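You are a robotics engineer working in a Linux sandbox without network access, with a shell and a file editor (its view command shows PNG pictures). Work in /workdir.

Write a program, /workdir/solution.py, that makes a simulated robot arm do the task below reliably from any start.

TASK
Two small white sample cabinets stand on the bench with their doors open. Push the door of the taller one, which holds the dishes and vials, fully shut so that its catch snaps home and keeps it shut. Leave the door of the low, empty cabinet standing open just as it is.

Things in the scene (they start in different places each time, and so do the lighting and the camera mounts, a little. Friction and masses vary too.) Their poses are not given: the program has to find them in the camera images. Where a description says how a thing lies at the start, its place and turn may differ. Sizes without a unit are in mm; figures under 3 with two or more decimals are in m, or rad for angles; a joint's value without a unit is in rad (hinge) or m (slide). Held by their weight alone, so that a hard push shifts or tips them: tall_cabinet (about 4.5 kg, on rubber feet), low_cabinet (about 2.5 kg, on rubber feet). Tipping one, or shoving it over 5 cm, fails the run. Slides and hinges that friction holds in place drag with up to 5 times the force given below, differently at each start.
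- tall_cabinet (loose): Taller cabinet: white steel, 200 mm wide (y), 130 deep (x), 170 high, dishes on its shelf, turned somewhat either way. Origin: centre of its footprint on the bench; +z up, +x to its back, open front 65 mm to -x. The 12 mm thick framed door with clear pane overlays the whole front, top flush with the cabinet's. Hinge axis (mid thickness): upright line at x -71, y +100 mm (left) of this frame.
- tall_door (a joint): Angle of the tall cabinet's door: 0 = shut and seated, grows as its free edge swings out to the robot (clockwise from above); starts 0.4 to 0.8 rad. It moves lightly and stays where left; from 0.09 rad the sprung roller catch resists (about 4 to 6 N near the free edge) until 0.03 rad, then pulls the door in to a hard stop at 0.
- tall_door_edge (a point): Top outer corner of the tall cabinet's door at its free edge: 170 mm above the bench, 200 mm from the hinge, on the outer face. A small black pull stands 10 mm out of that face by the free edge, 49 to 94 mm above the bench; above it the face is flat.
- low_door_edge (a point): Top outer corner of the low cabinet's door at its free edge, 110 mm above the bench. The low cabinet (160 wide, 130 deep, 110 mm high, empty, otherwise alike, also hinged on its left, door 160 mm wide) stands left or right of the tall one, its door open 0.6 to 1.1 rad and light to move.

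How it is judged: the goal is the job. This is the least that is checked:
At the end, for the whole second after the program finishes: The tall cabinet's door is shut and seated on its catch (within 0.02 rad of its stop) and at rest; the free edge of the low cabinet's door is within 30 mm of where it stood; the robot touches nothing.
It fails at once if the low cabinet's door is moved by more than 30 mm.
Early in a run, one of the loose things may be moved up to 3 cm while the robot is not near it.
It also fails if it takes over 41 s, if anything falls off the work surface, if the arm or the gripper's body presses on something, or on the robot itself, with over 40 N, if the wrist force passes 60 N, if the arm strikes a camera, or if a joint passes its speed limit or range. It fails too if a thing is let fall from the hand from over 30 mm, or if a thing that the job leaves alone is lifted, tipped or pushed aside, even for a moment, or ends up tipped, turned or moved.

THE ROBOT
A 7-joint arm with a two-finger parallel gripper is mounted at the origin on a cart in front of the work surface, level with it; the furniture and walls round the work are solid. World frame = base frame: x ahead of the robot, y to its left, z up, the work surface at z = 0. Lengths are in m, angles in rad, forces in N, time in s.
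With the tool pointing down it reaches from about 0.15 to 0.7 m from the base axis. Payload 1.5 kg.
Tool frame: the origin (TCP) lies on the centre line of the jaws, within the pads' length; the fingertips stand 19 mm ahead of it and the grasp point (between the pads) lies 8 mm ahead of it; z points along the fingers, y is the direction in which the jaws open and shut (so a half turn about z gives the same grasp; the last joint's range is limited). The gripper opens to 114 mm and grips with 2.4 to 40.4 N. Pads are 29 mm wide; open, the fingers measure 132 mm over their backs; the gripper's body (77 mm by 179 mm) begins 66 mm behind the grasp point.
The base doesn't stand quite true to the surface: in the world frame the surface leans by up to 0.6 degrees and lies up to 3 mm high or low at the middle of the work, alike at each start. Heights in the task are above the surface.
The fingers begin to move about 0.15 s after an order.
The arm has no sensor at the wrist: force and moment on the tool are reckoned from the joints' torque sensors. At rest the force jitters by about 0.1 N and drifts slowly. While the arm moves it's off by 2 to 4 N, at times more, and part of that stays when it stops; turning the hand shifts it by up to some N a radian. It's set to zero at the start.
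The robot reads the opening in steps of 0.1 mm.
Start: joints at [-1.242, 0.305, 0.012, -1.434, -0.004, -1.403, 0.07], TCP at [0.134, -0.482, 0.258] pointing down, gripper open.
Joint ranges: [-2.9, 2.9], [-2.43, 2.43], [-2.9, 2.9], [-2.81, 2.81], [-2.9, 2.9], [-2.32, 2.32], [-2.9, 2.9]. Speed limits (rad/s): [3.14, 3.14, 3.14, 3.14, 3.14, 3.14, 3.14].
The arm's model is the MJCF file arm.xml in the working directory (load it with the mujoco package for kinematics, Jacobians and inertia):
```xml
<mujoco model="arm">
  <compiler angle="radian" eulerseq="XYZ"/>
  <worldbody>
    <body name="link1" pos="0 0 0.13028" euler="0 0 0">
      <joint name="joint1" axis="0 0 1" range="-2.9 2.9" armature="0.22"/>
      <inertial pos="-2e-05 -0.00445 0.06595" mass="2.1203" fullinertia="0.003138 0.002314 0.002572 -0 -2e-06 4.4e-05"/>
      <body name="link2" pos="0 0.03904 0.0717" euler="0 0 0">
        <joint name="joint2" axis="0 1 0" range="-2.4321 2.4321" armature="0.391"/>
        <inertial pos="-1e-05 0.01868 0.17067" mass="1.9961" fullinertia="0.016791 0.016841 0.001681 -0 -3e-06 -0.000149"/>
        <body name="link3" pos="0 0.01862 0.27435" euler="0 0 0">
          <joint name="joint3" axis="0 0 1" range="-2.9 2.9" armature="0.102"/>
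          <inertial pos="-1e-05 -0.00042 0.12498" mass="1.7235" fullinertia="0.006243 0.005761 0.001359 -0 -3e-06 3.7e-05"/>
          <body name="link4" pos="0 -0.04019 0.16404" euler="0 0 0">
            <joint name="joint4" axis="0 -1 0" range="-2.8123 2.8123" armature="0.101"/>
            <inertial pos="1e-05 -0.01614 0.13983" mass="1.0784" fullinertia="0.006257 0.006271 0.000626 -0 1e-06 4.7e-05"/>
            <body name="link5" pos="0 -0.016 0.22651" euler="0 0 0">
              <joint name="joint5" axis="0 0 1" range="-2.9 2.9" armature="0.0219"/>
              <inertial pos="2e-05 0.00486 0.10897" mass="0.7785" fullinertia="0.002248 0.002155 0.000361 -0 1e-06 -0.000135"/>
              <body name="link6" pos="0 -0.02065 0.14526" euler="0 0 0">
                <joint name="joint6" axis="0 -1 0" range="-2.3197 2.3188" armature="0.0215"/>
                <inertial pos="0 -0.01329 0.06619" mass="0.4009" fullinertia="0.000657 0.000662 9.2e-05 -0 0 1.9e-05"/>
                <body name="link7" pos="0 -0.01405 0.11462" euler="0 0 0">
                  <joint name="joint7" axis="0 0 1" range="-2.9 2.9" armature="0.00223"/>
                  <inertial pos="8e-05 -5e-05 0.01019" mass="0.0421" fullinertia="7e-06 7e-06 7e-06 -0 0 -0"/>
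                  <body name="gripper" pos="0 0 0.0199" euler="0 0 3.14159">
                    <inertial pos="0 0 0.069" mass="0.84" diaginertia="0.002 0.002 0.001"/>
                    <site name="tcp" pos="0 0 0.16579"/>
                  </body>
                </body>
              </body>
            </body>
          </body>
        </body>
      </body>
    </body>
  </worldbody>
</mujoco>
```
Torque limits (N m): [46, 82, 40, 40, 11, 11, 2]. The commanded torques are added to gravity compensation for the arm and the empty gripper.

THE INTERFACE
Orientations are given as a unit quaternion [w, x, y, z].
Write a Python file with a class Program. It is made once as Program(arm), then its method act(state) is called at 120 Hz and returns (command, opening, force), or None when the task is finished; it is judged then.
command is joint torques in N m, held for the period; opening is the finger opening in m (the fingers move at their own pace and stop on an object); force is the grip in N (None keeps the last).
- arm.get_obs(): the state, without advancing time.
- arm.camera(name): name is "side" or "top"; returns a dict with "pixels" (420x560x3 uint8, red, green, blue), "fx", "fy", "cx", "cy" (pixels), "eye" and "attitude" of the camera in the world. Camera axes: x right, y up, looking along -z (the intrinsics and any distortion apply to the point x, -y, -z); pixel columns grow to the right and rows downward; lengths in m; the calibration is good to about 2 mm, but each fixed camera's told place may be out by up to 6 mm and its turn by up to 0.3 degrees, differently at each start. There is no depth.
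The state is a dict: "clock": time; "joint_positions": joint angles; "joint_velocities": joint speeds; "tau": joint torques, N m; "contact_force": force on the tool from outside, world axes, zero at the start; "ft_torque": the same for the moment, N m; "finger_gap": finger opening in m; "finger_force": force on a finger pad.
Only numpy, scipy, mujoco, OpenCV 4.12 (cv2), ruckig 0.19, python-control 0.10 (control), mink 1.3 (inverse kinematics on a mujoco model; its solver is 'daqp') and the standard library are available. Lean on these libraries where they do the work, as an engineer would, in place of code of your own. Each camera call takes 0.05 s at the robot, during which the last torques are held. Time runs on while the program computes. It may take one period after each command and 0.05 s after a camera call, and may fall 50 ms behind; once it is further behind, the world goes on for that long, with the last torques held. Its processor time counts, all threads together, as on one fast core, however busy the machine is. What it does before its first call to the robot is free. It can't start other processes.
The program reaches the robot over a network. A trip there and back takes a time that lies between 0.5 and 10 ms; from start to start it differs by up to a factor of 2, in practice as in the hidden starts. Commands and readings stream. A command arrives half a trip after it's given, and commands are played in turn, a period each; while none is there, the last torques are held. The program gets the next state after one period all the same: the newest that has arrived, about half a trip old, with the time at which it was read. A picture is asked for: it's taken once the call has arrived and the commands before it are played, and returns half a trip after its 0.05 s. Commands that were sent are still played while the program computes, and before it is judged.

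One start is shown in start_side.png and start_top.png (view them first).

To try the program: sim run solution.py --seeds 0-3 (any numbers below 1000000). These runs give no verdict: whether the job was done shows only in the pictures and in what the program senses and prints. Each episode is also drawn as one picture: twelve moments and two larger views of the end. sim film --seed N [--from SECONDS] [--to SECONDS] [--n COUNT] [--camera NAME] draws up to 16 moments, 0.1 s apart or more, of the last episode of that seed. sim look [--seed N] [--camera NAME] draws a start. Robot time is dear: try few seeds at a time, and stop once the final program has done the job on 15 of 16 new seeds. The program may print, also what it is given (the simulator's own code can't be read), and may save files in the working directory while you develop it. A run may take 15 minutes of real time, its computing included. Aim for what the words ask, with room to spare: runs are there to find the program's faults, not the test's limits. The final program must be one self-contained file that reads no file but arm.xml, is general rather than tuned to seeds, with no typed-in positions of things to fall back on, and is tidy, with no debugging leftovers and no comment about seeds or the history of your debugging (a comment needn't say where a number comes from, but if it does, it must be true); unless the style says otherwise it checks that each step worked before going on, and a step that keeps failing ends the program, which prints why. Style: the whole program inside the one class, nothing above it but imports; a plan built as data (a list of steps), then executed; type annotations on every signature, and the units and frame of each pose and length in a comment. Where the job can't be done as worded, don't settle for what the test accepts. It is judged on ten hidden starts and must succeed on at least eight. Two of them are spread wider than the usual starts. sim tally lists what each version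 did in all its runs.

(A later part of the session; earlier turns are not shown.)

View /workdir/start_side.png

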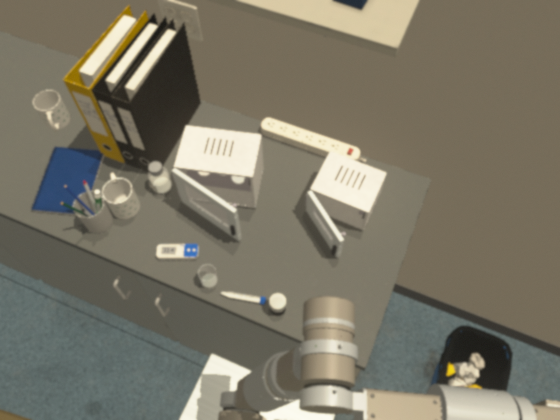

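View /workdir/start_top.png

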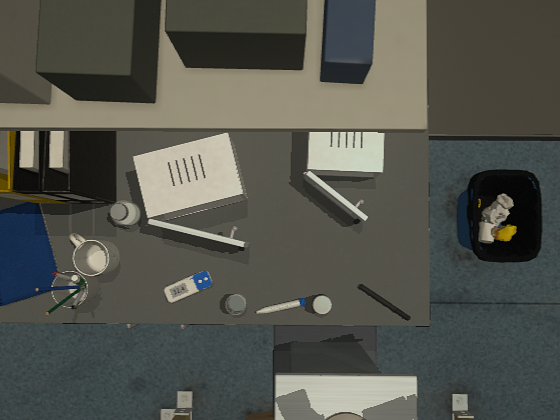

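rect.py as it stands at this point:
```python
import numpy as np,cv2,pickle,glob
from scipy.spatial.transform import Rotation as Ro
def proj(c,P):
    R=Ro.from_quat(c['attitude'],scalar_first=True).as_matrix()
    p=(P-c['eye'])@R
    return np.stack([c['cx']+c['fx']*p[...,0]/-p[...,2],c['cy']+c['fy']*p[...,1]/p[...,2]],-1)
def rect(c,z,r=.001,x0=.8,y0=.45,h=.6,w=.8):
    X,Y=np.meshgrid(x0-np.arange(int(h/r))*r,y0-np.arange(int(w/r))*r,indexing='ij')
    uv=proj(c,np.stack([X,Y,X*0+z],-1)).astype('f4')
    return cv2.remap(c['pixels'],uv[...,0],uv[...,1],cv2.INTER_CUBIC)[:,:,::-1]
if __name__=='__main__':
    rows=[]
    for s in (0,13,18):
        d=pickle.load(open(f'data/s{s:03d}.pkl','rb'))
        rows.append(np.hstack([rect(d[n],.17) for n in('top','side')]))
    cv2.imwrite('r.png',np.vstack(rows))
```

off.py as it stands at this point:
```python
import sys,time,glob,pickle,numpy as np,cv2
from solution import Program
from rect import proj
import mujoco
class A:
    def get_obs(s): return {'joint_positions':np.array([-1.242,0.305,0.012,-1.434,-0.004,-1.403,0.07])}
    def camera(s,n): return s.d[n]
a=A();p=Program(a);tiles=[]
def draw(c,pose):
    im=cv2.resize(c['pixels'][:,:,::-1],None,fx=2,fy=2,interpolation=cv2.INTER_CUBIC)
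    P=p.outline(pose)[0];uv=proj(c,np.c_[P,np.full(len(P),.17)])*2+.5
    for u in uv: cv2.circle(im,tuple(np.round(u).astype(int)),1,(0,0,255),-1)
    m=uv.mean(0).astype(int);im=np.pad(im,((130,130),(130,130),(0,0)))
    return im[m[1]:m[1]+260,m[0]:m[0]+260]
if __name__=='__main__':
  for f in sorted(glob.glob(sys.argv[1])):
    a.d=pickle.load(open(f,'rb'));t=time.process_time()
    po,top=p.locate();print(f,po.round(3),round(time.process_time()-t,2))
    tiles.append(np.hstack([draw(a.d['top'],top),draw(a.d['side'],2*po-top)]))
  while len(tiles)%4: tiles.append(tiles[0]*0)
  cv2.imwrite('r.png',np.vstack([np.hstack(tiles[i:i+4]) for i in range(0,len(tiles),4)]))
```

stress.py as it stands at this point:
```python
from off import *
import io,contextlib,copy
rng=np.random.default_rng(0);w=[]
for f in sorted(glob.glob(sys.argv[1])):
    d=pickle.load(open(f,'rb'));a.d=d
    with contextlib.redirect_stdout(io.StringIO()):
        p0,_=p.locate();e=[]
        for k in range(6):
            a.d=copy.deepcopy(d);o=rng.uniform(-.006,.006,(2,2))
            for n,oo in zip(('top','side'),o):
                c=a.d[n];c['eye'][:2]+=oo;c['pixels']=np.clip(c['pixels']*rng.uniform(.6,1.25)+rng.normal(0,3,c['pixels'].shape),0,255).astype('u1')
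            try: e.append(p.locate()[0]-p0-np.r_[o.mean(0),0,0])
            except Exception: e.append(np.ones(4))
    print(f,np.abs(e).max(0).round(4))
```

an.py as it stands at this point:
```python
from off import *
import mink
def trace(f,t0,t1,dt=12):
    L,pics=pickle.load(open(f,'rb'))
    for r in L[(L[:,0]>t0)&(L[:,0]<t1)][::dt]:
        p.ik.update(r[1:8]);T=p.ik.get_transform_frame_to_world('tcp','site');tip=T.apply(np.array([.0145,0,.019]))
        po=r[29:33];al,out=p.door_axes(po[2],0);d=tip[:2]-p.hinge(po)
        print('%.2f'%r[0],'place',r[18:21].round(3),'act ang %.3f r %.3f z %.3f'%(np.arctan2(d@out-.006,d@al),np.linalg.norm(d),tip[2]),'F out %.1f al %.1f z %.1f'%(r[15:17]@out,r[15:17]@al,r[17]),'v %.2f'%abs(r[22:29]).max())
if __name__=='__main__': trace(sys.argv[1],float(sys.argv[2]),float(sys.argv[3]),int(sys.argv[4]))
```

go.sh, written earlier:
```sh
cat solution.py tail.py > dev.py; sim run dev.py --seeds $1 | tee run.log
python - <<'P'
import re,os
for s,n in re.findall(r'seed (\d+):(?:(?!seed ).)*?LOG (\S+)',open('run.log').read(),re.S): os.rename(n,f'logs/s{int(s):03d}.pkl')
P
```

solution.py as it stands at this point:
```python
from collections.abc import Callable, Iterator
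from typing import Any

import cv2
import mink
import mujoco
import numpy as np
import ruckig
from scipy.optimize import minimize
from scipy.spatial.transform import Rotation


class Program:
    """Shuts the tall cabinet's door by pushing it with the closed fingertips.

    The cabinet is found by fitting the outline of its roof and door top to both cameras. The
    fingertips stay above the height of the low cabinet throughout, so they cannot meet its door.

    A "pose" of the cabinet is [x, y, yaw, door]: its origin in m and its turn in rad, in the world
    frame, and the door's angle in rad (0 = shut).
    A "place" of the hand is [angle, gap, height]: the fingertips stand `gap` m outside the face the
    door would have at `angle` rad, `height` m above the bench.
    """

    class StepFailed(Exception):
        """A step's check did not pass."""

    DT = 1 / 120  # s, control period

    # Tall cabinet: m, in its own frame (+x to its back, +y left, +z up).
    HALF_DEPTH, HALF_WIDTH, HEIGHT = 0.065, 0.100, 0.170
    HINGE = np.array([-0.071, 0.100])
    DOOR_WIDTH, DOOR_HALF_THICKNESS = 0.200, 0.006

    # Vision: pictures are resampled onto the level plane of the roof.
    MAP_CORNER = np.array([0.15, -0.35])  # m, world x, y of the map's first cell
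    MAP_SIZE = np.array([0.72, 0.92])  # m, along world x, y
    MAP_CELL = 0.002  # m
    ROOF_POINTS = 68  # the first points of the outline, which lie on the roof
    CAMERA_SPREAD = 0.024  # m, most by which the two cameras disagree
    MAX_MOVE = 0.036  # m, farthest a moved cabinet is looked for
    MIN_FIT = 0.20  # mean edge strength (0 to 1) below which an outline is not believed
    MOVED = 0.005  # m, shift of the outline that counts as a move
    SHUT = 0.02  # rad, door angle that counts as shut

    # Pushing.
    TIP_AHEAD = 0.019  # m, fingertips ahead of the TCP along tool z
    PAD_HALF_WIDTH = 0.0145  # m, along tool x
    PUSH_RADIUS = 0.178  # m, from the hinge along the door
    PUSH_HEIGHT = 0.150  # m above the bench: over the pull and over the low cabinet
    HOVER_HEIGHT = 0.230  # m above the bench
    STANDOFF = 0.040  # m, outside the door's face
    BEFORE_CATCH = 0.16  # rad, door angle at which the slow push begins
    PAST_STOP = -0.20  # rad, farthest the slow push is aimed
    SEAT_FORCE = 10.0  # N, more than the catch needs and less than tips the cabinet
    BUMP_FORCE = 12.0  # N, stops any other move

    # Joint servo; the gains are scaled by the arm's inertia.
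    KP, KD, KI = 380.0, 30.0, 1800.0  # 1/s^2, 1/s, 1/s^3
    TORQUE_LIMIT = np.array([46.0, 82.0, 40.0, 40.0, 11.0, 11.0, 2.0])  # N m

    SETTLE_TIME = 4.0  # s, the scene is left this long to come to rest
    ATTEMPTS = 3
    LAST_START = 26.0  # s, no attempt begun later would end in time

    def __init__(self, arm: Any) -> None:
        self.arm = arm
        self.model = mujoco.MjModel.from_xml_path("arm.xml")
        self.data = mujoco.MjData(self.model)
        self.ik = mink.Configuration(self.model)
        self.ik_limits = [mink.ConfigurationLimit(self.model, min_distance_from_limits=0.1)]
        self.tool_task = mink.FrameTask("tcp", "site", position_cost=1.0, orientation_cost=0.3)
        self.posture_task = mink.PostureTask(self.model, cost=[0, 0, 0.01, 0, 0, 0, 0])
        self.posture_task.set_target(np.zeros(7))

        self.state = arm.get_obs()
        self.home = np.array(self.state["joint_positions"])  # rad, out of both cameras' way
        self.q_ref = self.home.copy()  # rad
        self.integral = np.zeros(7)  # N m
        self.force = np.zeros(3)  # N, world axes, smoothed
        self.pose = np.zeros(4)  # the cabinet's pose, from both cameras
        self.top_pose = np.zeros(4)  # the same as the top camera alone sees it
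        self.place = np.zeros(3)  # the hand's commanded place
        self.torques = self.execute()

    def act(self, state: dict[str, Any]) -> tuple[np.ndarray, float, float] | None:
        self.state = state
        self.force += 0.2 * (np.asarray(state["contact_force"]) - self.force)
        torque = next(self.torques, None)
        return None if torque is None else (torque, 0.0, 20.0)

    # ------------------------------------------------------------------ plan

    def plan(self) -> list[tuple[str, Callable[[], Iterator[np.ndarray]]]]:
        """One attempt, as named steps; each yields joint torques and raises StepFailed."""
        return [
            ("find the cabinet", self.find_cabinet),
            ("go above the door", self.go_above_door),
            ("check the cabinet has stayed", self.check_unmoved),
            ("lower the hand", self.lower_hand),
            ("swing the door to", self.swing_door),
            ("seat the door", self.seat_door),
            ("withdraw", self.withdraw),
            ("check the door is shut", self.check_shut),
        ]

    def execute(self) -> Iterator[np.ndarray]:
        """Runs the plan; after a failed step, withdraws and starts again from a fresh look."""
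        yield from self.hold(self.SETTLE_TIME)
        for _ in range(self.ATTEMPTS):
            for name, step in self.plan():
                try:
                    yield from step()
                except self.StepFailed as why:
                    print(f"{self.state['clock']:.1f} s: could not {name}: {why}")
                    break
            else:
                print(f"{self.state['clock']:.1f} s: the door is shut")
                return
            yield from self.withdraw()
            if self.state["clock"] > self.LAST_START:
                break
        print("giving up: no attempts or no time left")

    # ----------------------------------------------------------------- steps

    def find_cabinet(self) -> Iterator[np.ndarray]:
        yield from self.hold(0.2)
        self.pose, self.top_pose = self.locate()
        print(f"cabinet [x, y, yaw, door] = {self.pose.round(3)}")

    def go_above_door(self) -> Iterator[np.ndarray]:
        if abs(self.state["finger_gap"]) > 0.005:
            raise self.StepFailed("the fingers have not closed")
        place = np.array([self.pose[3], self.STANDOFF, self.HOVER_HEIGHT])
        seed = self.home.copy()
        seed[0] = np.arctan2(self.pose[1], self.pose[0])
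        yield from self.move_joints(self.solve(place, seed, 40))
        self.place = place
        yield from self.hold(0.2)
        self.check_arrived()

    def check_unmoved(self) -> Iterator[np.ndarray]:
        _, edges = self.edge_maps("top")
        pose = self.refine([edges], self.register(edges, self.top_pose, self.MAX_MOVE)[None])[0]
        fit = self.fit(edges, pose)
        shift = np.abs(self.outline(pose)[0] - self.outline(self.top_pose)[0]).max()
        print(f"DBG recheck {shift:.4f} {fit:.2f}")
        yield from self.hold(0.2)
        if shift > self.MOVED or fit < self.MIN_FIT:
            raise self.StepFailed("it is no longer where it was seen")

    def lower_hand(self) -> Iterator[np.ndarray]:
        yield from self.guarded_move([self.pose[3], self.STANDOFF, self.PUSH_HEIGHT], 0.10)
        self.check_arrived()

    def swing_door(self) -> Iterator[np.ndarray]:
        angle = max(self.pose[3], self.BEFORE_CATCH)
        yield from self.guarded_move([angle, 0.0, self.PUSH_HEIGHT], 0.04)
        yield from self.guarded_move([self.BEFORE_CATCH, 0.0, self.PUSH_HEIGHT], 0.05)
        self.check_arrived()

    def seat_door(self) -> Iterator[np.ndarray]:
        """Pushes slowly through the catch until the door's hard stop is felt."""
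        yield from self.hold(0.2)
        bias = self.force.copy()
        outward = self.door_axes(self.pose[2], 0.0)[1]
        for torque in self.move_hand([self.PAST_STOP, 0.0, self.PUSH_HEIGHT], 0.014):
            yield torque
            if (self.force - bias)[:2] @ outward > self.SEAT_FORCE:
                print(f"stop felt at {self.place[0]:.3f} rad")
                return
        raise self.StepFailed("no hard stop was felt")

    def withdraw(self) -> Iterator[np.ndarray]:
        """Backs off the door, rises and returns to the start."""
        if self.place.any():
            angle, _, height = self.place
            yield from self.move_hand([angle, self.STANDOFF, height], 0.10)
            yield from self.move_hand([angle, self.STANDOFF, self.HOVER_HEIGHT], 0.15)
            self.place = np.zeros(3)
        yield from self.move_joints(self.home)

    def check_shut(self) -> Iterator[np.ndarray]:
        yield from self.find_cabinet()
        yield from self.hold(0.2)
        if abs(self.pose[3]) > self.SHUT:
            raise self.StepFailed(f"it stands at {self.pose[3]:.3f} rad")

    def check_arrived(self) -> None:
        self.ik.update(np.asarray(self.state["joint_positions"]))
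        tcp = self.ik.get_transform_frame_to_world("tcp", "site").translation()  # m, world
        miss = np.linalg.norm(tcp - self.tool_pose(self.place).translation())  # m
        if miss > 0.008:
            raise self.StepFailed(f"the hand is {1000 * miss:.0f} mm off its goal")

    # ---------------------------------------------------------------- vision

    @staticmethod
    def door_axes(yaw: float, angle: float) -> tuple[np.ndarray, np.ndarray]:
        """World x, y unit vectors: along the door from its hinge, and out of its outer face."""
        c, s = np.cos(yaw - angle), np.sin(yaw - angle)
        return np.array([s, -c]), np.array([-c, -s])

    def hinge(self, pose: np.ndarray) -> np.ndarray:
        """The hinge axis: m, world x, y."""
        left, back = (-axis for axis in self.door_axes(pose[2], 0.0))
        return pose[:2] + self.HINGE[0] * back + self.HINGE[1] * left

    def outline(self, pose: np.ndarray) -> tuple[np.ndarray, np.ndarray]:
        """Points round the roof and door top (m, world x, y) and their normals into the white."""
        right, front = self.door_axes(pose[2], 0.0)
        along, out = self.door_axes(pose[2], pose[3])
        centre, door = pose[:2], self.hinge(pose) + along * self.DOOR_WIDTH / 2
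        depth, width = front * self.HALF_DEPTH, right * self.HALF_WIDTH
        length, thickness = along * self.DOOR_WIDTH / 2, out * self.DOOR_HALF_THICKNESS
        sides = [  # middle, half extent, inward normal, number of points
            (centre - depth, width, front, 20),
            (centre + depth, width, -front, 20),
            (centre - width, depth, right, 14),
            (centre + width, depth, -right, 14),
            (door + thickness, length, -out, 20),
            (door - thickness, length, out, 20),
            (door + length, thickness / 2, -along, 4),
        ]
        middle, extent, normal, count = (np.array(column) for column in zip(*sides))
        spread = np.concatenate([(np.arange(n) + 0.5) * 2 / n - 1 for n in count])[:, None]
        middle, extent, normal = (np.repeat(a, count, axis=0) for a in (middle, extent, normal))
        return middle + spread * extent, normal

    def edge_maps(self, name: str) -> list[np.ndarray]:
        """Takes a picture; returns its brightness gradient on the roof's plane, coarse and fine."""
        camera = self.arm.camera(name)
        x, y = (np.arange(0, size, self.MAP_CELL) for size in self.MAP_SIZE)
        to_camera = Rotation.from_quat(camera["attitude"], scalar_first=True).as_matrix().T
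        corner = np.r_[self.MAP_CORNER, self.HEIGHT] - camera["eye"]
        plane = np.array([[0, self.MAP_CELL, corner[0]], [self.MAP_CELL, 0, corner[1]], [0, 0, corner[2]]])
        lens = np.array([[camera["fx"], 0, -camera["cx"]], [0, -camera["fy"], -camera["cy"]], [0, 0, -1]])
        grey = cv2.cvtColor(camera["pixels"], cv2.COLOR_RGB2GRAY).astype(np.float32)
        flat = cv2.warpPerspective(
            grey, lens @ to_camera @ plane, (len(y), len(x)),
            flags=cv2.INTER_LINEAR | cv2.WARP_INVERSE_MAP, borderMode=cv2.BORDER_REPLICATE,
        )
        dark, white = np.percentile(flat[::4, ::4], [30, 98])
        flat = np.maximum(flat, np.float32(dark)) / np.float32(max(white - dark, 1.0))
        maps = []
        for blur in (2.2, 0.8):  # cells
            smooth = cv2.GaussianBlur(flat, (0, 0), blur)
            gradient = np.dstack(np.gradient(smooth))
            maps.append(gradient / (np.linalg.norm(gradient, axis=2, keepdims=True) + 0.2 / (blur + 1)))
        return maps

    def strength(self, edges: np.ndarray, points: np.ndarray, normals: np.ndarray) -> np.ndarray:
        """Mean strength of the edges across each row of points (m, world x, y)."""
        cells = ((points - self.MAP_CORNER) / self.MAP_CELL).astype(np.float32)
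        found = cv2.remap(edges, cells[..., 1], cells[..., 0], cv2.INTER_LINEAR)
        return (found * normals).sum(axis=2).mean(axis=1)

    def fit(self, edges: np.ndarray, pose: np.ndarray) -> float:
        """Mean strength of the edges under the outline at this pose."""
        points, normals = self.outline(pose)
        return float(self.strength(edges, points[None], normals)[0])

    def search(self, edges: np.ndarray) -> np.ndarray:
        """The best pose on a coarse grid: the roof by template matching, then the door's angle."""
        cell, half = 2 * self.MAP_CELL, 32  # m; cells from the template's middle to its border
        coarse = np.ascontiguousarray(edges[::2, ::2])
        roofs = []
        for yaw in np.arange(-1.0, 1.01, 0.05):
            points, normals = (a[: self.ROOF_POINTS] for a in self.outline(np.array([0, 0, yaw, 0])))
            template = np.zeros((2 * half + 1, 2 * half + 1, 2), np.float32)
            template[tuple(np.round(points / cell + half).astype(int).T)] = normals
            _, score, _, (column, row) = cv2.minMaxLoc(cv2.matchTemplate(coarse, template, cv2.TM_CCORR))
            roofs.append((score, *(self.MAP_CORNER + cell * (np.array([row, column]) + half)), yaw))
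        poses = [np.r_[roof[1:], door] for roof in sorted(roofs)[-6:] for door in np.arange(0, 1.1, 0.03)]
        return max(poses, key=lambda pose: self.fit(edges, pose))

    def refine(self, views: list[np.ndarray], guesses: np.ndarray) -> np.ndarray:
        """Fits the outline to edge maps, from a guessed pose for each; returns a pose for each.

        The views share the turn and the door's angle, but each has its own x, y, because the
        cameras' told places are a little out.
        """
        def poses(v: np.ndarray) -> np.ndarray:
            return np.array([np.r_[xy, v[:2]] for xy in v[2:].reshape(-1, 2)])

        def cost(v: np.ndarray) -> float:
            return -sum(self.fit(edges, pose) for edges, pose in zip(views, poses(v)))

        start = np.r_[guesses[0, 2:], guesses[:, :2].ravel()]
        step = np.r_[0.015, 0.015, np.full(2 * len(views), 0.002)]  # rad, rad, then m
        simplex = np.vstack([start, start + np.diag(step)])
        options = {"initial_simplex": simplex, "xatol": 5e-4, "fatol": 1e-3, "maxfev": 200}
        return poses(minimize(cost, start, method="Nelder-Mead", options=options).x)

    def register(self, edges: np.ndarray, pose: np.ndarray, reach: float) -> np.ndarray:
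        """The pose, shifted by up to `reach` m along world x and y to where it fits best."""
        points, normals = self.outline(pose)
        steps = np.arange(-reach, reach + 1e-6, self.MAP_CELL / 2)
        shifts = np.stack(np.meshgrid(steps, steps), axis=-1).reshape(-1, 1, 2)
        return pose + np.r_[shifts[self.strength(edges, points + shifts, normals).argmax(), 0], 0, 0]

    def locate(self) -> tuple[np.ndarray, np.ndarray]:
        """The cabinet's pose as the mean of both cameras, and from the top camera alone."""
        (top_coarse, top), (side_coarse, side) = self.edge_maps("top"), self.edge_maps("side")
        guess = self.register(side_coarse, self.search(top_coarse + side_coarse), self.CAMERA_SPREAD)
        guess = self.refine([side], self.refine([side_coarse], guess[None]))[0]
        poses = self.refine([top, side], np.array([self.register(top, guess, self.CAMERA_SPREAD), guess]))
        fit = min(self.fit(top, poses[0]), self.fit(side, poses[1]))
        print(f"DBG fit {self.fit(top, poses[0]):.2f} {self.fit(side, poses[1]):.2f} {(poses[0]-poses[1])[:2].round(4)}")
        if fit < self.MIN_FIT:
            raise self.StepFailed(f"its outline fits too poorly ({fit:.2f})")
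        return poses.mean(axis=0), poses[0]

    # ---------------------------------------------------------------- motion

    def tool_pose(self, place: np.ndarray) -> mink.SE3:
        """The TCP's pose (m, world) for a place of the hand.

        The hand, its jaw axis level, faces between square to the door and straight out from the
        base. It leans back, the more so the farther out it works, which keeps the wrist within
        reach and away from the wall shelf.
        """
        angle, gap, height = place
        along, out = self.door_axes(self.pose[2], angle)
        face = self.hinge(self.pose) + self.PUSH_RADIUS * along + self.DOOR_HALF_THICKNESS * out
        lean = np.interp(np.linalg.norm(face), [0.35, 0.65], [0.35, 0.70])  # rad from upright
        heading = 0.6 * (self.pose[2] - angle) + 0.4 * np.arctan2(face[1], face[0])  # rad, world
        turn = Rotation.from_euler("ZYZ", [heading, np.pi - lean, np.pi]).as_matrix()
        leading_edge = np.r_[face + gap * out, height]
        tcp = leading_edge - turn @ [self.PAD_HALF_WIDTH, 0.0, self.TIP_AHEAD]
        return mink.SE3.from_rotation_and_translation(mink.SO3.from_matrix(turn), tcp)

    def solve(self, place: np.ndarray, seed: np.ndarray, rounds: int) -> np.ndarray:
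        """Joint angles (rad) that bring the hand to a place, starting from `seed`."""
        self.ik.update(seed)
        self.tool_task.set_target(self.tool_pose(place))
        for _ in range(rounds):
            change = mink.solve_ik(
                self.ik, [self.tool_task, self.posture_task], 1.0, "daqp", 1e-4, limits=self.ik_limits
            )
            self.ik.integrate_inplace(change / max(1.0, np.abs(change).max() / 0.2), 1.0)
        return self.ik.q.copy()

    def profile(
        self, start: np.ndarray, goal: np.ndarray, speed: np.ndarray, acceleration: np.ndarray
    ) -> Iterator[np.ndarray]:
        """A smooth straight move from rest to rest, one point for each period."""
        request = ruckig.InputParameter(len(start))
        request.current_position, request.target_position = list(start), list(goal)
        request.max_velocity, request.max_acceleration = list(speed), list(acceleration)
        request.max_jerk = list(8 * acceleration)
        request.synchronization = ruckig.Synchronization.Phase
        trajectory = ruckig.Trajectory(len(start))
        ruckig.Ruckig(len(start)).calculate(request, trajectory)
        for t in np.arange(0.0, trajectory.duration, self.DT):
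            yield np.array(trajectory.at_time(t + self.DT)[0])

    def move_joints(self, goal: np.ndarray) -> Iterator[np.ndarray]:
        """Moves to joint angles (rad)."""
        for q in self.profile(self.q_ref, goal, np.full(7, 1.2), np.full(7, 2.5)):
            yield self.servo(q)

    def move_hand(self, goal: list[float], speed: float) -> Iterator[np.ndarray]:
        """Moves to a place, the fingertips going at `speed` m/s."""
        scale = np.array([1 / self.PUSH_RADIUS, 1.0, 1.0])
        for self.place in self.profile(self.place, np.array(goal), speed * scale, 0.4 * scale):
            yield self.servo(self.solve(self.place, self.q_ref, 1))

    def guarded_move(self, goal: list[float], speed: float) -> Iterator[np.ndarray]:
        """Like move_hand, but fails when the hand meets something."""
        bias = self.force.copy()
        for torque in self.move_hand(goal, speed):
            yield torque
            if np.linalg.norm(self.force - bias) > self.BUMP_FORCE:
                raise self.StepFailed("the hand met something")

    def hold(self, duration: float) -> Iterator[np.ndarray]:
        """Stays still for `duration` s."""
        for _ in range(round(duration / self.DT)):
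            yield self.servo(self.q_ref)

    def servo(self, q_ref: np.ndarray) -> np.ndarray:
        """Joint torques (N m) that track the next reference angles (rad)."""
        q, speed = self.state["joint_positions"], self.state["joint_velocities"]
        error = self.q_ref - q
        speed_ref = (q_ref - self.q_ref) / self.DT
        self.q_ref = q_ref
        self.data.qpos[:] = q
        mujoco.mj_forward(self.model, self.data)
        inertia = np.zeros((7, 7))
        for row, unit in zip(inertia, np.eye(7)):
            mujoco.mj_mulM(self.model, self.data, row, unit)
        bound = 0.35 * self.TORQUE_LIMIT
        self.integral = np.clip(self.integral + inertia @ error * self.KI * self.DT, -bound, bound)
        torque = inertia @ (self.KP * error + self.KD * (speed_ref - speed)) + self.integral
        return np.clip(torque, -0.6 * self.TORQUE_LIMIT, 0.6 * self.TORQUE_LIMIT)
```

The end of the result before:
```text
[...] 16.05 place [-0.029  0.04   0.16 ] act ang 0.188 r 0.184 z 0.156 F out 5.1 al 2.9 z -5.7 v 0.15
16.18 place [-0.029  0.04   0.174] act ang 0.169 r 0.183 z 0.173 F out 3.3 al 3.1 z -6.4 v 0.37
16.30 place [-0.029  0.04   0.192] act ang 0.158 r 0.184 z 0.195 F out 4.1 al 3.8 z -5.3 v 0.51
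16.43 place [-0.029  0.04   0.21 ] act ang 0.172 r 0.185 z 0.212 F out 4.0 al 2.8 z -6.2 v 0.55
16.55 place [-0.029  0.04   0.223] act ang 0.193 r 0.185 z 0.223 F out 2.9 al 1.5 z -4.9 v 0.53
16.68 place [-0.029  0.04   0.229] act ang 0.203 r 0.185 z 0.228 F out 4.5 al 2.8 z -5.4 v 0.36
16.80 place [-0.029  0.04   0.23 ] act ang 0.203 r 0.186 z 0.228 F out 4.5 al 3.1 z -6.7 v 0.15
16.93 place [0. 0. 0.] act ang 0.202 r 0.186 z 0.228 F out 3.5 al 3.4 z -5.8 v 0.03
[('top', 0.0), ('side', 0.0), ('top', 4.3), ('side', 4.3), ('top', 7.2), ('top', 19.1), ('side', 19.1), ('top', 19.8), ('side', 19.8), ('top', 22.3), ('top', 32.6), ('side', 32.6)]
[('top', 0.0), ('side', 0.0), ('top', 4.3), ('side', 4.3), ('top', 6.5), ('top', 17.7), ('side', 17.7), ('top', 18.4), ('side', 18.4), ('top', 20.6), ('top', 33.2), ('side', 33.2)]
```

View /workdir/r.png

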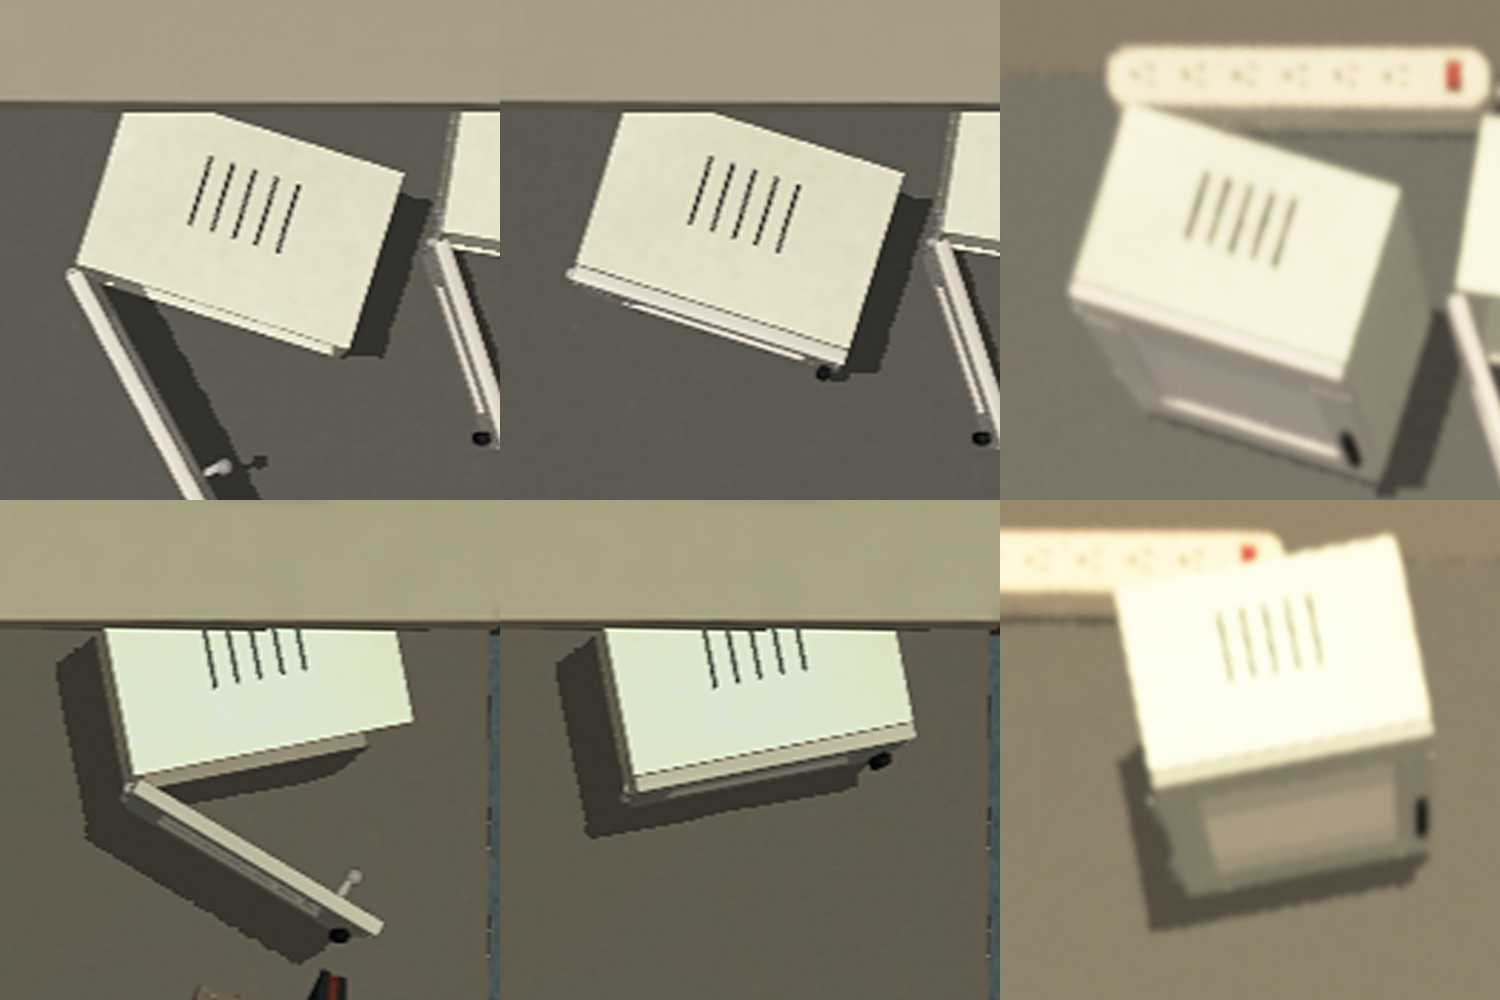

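```bash
cd /workdir; python - <<'E'
s=open('solution.py').read()
a=s.index("    def outline(");b=s.index("    def edge_maps(")
s=s[:a]+'''    def outline(self, pose: np.ndarray) -> tuple[np.ndarray, np.ndarray]:
        """Points round the roof and door top (m, world x, y) and their normals into the white.

        The normals of the roof's front and the door's inner edge fade out where the slit between
        the two is too narrow to see.
        """
        right, front = self.door_axes(pose[2], 0.0)
        along, out = self.door_axes(pose[2], pose[3])
        centre, door = pose[:2], self.hinge(pose) + along * self.DOOR_WIDTH / 2
        depth, width = front * self.HALF_DEPTH, right * self.HALF_WIDTH
        length, thickness = along * self.DOOR_WIDTH / 2, out * self.DOOR_HALF_THICKNESS
        sides = [  # middle, half extent, inward normal, number of points, borders the slit
            (centre - depth, width, front, 20, False),
            (centre + depth, width, -front, 20, True),
            (centre - width, depth, right, 14, False),
            (centre + width, depth, -right, 14, False),
            (door + thickness, length, -out, 20, False),
            (door - thickness, length, out, 20, True),
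            (door + length, thickness / 2, -along, 4, False),
        ]
        middle, extent, normal, count, on_slit = (np.array(column) for column in zip(*sides))
        spread = np.concatenate([(np.arange(n) + 0.5) * 2 / n - 1 for n in count])
        middle, extent, normal, on_slit = (
            np.repeat(column, count, axis=0) for column in (middle, extent, normal, on_slit)
        )
        slit = pose[3] * self.DOOR_WIDTH * (spread + 1) / 2  # m
        weight = np.where(on_slit, np.interp(slit, [0.005, 0.015], [0.0, 1.0]), 1.0)
        return middle + spread[:, None] * extent, weight[:, None] * normal

'''+s[b:]
a=s.index("    def search(");b=s.index("    def refine(")
s=s[:a]+'''    def match(self, edges: np.ndarray, yaw: float, door: float, count: int) -> tuple[float, ...]:
        """Where the outline's first `count` points fit best: score, x, y (m, world), yaw (rad)."""
        cell, half = 2 * self.MAP_CELL, 34  # m; cells from the template's middle to its border
        points, normals = (a[:count] for a in self.outline(np.array([0.0, 0.0, yaw, door])))
        template = np.zeros((2 * half + 1, 2 * half + 1, 2), np.float32)
        np.add.at(template, tuple(np.round(points / cell + half).astype(int).T), normals)
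        scores = cv2.matchTemplate(edges[::2, ::2], template, cv2.TM_CCORR)
        _, score, _, (column, row) = cv2.minMaxLoc(scores)
        return score, *(self.MAP_CORNER + cell * (np.array([row, column]) + half)), yaw

    def search(self, edges: np.ndarray) -> np.ndarray:
        """The best pose on a coarse grid: the roof, bare or with the door shut, then the door."""
        roofs = []
        for door, count in ((0.6, self.ROOF_POINTS), (0.0, self.OUTLINE_POINTS)):
            matches = [self.match(edges, yaw, door, count) for yaw in np.arange(-1.0, 1.01, 0.05)]
            roofs += sorted(matches)[-4:]
        poses = [np.r_[roof[1:], door] for roof in roofs for door in np.arange(0.0, 1.1, 0.03)]
        return max(poses, key=lambda pose: self.fit(edges, pose))

'''+s[b:]
s=s.replace("    ROOF_POINTS = 68  # the first points of the outline, which lie on the roof\n","    ROOF_POINTS, OUTLINE_POINTS = 68, 112  # the roof's points come first in the outline\n")
s=s.replace("LAST_START = 26.0","LAST_START = 21.5")
open('solution.py','w').write(s)
import pickle
from rect import *
for k in (0,1):
    L,p=pickle.load(open(f'logs/s{k:03d}.pkl','rb'));pickle.dump({'top':p[5][2],'side':p[6][2]},open(f'data/z{k:03d}.pkl','wb'))
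from scipy.optimize import least_squares
d=pickle.load(open('data/s000.pkl','rb'))
for nm,a,b in (('pen',(57,434),(88,285)),('pen',(82,410),(120,277)),('pen',(72,470),(87,312)),('binder top',(106,300),(1030-840,152)),('bottle',(180,323),(1062-840,255))):
    r=least_squares(lambda P:np.r_[proj(d['top'],P)-np.array(a)/1.5,proj(d['side'],P)-np.array(b)/1.5],[.5,0,.3]);print(nm,r.x.round(3),r.fun.round(1))
E
python off.py 'data/*.pkl' | paste - -; python stress.py 'data/z*'; python an.py logs/s001.pkl 10.5 14.3 15
```

```text
pen [0.349 0.654 0.135] [-1.5  0.9  2.1 -0. ]
pen [0.382 0.621 0.127] [-0.3  0.2  0.4 -0. ]
pen [0.302 0.629 0.138] [-0.5  0.3  0.7 -0. ]
binder top [0.524 0.519 0.326] [ 3.1 -1.8 -4.6  0.2]
bottle [0.503 0.501 0.082] [-1.   0.6  1.4 -0.1]
DBG fit 0.59 0.63 [ 0.0116 -0.0016]	data/s000.pkl [ 0.593  0.183 -0.303  0.776] 0.56
DBG fit 0.48 0.56 [-0.0025  0.012 ]	data/s001.pkl [0.642 0.015 0.197 0.731] 0.46
DBG fit 0.54 0.60 [-0.0017 -0.0075]	data/s002.pkl [0.638 0.329 0.246 0.675] 0.43
DBG fit 0.45 0.59 [-0.0002 -0.0016]	data/s003.pkl [ 0.642 -0.025  0.332  0.614] 0.46
DBG fit 0.52 0.59 [-0.0008  0.0022]	data/s004.pkl [ 0.624  0.253 -0.332  0.618] 0.44
DBG fit 0.55 0.56 [-0.0004 -0.0022]	data/s005.pkl [ 0.627  0.219 -0.26   0.78 ] 0.57
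DBG fit 0.57 0.60 [-0.0049 -0.0056]	data/s006.pkl [0.613 0.043 0.584 0.579] 0.52
DBG fit 0.50 0.56 [ 0.0031 -0.0039]	data/s007.pkl [ 0.656  0.093 -0.09   0.594] 0.5
DBG fit 0.50 0.51 [0.0003 0.0061]	data/s008.pkl [0.638 0.152 0.211 0.76 ] 0.55
DBG fit 0.69 0.61 [ 0.013  -0.0041]	data/s009.pkl [0.596 0.323 0.288 0.758] 0.49
DBG fit 0.63 0.56 [ 0.002  -0.0061]	data/s010.pkl [0.572 0.289 0.447 0.697] 0.56
DBG fit 0.69 0.59 [-0.0142 -0.0055]	data/s011.pkl [ 0.527  0.208 -0.615  0.652] 0.45
DBG fit 0.51 0.53 [ 0.0038 -0.0007]	data/s012.pkl [0.642 0.206 0.454 0.628] 0.48
DBG fit 0.43 0.59 [0.0088 0.0022]	data/s013.pkl [ 0.679 -0.027  0.498  0.699] 0.49
DBG fit 0.50 0.55 [0.0006 0.0069]	data/s014.pkl [ 0.632  0.211 -0.328  0.806] 0.46
DBG fit 0.47 0.53 [0.0054 0.0033]	data/s015.pkl [ 0.633  0.208 -0.138  0.795] 0.57
DBG fit 0.59 0.55 [-0.0073 -0.0021]	data/s016.pkl [0.629 0.271 0.364 0.729] 0.45
DBG fit 0.68 0.61 [-0.002   0.0068]	data/s017.pkl [0.595 0.228 0.021 0.407] 0.46
DBG fit 0.46 0.55 [0.0032 0.0004]	data/s018.pkl [ 0.663  0.035 -0.094  0.459] 0.43
DBG fit 0.48 0.59 [-0.0001  0.0051]	data/s019.pkl [0.68  0.055 0.117 0.627] 0.46
DBG fit 0.40 0.40 [ 0.0118 -0.0026]	data/z000.pkl [ 0.592  0.183 -0.307 -0.005] 0.46
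DBG fit 0.27 0.37 [-0.0025  0.0119]	data/z001.pkl [0.642 0.016 0.199 0.003] 0.43
data/z000.pkl [0.0005 0.0002 0.0043 0.0044]
data/z001.pkl [0.0012 0.0004 0.0063 0.013 ]
10.51 place [ 0.4  -0.    0.15] act ang 0.403 r 0.179 z 0.150 F out -2.4 al -6.4 z 1.6 v 0.43
10.63 place [ 0.365 -0.     0.15 ] act ang 0.367 r 0.179 z 0.150 F out -1.3 al -5.6 z -0.1 v 0.45
10.76 place [ 0.33 -0.    0.15] act ang 0.331 r 0.179 z 0.150 F out -1.1 al -4.1 z -0.0 v 0.47
10.88 place [ 0.295 -0.     0.15 ] act ang 0.296 r 0.179 z 0.151 F out -3.1 al -4.9 z 0.7 v 0.50
11.01 place [ 0.26 -0.    0.15] act ang 0.261 r 0.179 z 0.150 F out -1.8 al -5.6 z 0.4 v 0.52
11.13 place [ 0.225 -0.     0.15 ] act ang 0.226 r 0.179 z 0.150 F out -0.9 al -5.6 z -1.2 v 0.52
11.26 place [ 0.19 -0.    0.15] act ang 0.191 r 0.179 z 0.150 F out 0.1 al -4.2 z 0.1 v 0.52
11.38 place [ 0.164 -0.     0.15 ] act ang 0.160 r 0.179 z 0.151 F out -2.2 al -4.9 z 0.9 v 0.43
11.51 place [0.16 0.   0.15] act ang 0.153 r 0.177 z 0.150 F out -2.1 al -3.7 z 0.9 v 0.18
11.63 place [0.16 0.   0.15] act ang 0.152 r 0.176 z 0.150 F out -1.8 al -4.1 z 0.6 v 0.02
11.76 place [0.159 0.    0.15 ] act ang 0.152 r 0.176 z 0.150 F out -1.9 al -4.0 z 0.2 v 0.00
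11.88 place [0.15 0.   0.15] act ang 0.152 r 0.176 z 0.150 F out -1.4 al -4.0 z 0.3 v 0.02
12.01 place [0.14 0.   0.15] act ang 0.140 r 0.176 z 0.150 F out -1.4 al -4.0 z 0.5 v 0.05
12.13 place [0.13 0.   0.15] act ang 0.131 r 0.178 z 0.150 F out -1.2 al -4.9 z 0.9 v 0.11
12.26 place [0.121 0.    0.15 ] act ang 0.122 r 0.179 z 0.150 F out -0.7 al -5.7 z 0.9 v 0.15
12.38 place [0.111 0.    0.15 ] act ang 0.111 r 0.179 z 0.150 F out -0.3 al -5.1 z 0.8 v 0.16
12.51 place [0.101 0.    0.15 ] act ang 0.101 r 0.179 z 0.150 F out 0.1 al -5.8 z 2.6 v 0.20
12.63 place [0.091 0.    0.15 ] act ang 0.089 r 0.179 z 0.150 F out 0.4 al -6.8 z 2.8 v 0.20
12.76 place [0.081 0.    0.15 ] act ang 0.079 r 0.179 z 0.150 F out 2.2 al -7.0 z 2.8 v 0.20
12.88 place [0.071 0.    0.15 ] act ang 0.074 r 0.179 z 0.150 F out 3.6 al -7.7 z 3.6 v 0.21
13.01 place [0.062 0.    0.15 ] act ang 0.072 r 0.179 z 0.150 F out 4.9 al -6.9 z 5.4 v 0.19
13.13 place [0.052 0.    0.15 ] act ang 0.062 r 0.179 z 0.150 F out 5.6 al -5.8 z 5.4 v 0.11
13.26 place [0.042 0.    0.15 ] act ang 0.044 r 0.179 z 0.150 F out 3.2 al -6.1 z 3.4 v 0.11
13.38 place [0.032 0.    0.15 ] act ang 0.021 r 0.179 z 0.151 F out -0.8 al -4.4 z 1.8 v 0.15
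13.51 place [0.022 0.    0.15 ] act ang -0.006 r 0.173 z 0.151 F out -2.2 al -8.0 z 2.9 v 0.16
13.63 place [0.012 0.    0.15 ] act ang -0.000 r 0.178 z 0.151 F out -1.7 al -5.9 z 0.5 v 0.17
13.76 place [0.003 0.    0.15 ] act ang -0.003 r 0.180 z 0.151 F out -1.9 al -7.0 z -0.2 v 0.16
13.88 place [-0.007  0.     0.15 ] act ang -0.008 r 0.180 z 0.151 F out 0.1 al -7.1 z 0.4 v 0.15
14.01 place [-0.017  0.     0.15 ] act ang -0.011 r 0.179 z 0.151 F out 3.2 al -6.1 z 3.0 v 0.10
14.13 place [-0.027  0.     0.15 ] act ang -0.012 r 0.179 z 0.150 F out 6.9 al -5.9 z 6.2 v 0.12
14.26 place [-0.034  0.     0.15 ] act ang -0.014 r 0.179 z 0.150 F out 9.1 al -5.6 z 9.3 v 0.10
```

```bash
cd /workdir; python - <<'E'
s=open('solution.py').read()
def rep(a,b):
    global s
    assert a in s,a
    s=s.replace(a,b)
rep("np.array([0.15, -0.35])","np.array([0.18, -0.38])");rep("np.array([0.72, 0.92])","np.array([0.74, 1.00])")
rep("MIN_FIT = 0.20  # mean edge strength (0 to 1) below which an outline is not believed","MIN_QUALITY = 0.22  # edge strength (0 to 1) below which an outline is not believed")
rep('''    def match(''','''    def quality(self, edges: np.ndarray, pose: np.ndarray) -> float:
        """The fit over the part of the outline that has not faded out."""
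        return self.fit(edges, pose) / np.linalg.norm(self.outline(pose)[1], axis=1).mean()

    def match(''')
rep('''        fit = min(self.fit(top, poses[0]), self.fit(side, poses[1]))
        print(f"DBG fit {self.fit(top, poses[0]):.2f} {self.fit(side, poses[1]):.2f} {(poses[0]-poses[1])[:2].round(4)}")
        if fit < self.MIN_FIT:
            raise self.StepFailed(f"its outline fits too poorly ({fit:.2f})")
''','''        quality = min(self.quality(top, poses[0]), self.quality(side, poses[1]))
        if quality < self.MIN_QUALITY:
            raise self.StepFailed(f"its outline fits too poorly ({quality:.2f})")
''')
rep('''        fit = self.fit(edges, pose)
''','')
rep('''        print(f"DBG recheck {shift:.4f} {fit:.2f}")
''','')
rep("or fit < self.MIN_FIT:","or self.quality(edges, pose) < self.MIN_QUALITY:")
rep("    SEAT_FORCE = 10.0  # N, more than the catch needs and less than tips the cabinet\n","    SEAT_FORCES = (10.0, 12.0, 12.0)  # N, for each attempt: enough for the catch, too little to tip\n")
rep("    ATTEMPTS = 3\n","")
rep("def plan(self)","def plan(self, seat_force: float)")
rep("self.seat_door),","lambda: self.seat_door(seat_force)),")
rep("for _ in range(self.ATTEMPTS):","for seat_force in self.SEAT_FORCES:");rep("in self.plan():","in self.plan(seat_force):")
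rep("def seat_door(self)","def seat_door(self, limit: float)");rep("> self.SEAT_FORCE:","> limit:")
rep("until the door's hard stop is felt.","until the door's hard stop resists with `limit` N.")
rep('''                print(f"stop felt at {self.place[0]:.3f} rad")\n''','')
rep('''if abs(self.state["finger_gap"]) > 0.005:''','''if self.state["finger_gap"] > 0.005:''')
open('solution.py','w').write(s)
E
python off.py 'data/*.pkl' | awk '{printf "%s; ",$0}'; echo
cp tail.py tail0.py; echo "Program.SEAT_FORCES=(3.5,12.0,12.0)" >> tail.py; bash go.sh 13; cp tail0.py tail.py
cat > rep.py <<'E'
from off import *
from rect import rect
tiles=[]
for s in map(int,sys.argv[1:]):
    L,pics=pickle.load(open(f'logs/s{s:03d}.pkl','rb'))
    def loc(i):
        a.d={'top':pics[i][2],'side':pics[i+1][2]};po,tp=p.locate();return po,p.quality(p.edge_maps('top')[1],tp)
    p0,_=loc(0);p1,_=loc(2);p2,q=loc(len(pics)-2)
    k=np.where((np.abs(L[:,18]-.16)<1e-6))[0];k0=k[k<k[0]+200][-1];out=p.door_axes(L[k0,31],0)[1]
    k1=k0+np.argmax(L[k0:,19]>1e-4);F=np.convolve((L[:,15:17]-L[k0-5:k0,15:17].mean(0))@out,np.ones(5)/5,'same')
    ang=[]
    for r in L[k0:k1]:
        p.ik.update(r[1:8]);tip=p.ik.get_transform_frame_to_world('tcp','site').apply(np.array([.0145,0,.019]));ang.append(((tip[:2]-p.hinge(r[29:33]))@out-.006)/.178)
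    ang=np.array(ang);c=F[k0:k1][ang>ang[-1]+.035]
    zs=[]
    for r in L[::4]: p.ik.update(r[1:8]);zs.append(p.ik.get_transform_frame_to_world('tcp','site').apply(np.array([-.0145,0,.019]))[2])
    print(s,'early move mm',(1e3*(p1-p0)[:2]).round(),'pushed mm',(1e3*(p2-p1)[:2]).round(1),'dyaw %.3f door %.3f q %.2f | catch %.1f peak %.1f stop@%.3f zmin %.3f'%(p2[2]-p1[2],p2[3],q,c.max(),F[k0:k1+60].max(),ang[-1],min(zs)))
    A,B=[rect(pics[i][2],.17,.0016,.72,.52,.42,.72) for i in (2,len(pics)-2)]
    T=np.dstack([B[...,1],B[...,1],A[...,1]]).copy();cv2.putText(T,str(s),(4,16),0,.6,(0,255,255),2);tiles.append(T)
while len(tiles)%4: tiles.append(tiles[0]*0)
cv2.imwrite('r.png',np.vstack([np.hstack(tiles[i:i+4]) for i in range(0,len(tiles),4)]))
E
```

```text
data/s000.pkl [ 0.593  0.183 -0.303  0.776] 0.5; data/s001.pkl [0.642 0.015 0.195 0.729] 0.54; data/s002.pkl [0.638 0.329 0.246 0.675] 0.6; data/s003.pkl [ 0.642 -0.025  0.332  0.614] 0.57; data/s004.pkl [ 0.624  0.253 -0.332  0.618] 0.5; data/s005.pkl [ 0.627  0.219 -0.26   0.78 ] 0.51; data/s006.pkl [0.613 0.043 0.584 0.577] 0.5; data/s007.pkl [ 0.656  0.093 -0.089  0.595] 0.5; data/s008.pkl [0.638 0.152 0.211 0.76 ] 0.51; data/s009.pkl [0.596 0.323 0.288 0.758] 0.51; data/s010.pkl [0.572 0.289 0.446 0.697] 0.49; data/s011.pkl [ 0.527  0.208 -0.615  0.651] 0.63; data/s012.pkl [0.642 0.206 0.45  0.627] 0.53; data/s013.pkl [ 0.679 -0.027  0.499  0.7  ] 0.55; data/s014.pkl [ 0.632  0.211 -0.328  0.807] 0.5; data/s015.pkl [ 0.633  0.208 -0.138  0.796] 0.51; data/s016.pkl [0.629 0.271 0.366 0.732] 0.54; data/s017.pkl [0.595 0.228 0.02  0.407] 0.54; data/s018.pkl [ 0.663  0.035 -0.094  0.459] 0.55; data/s019.pkl [0.68  0.055 0.118 0.627] 0.55; data/z000.pkl [ 0.592  0.183 -0.311 -0.009] 0.47; data/z001.pkl [0.642 0.016 0.2   0.003] 0.48; 
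seed 13: ran (29.12 s, 0.78 s of it while the program computed)
  peaks (forces smoothed over 0.04 s; joint_speed as a share of its limit): {'wrist_N': 11.3, 'joint_speed': 0.55}
  printed:
    cabinet [x, y, yaw, door] = [ 0.679 -0.027  0.498  0.7  ]
    cabinet [x, y, yaw, door] = [ 0.68  -0.027  0.501  0.104]
    16.6 s: could not check the door is shut: it stands at 0.104 rad
    cabinet [x, y, yaw, door] = [ 0.68  -0.027  0.501  0.103]
    cabinet [x, y, yaw, door] = [ 0.68  -0.027  0.497  0.01 ]
    27.8 s: the door is shut
    LOG logs/0.06301.pkl
seed 13 drawn, picture: /workdir/pics/film_23_13.png
1 run
```

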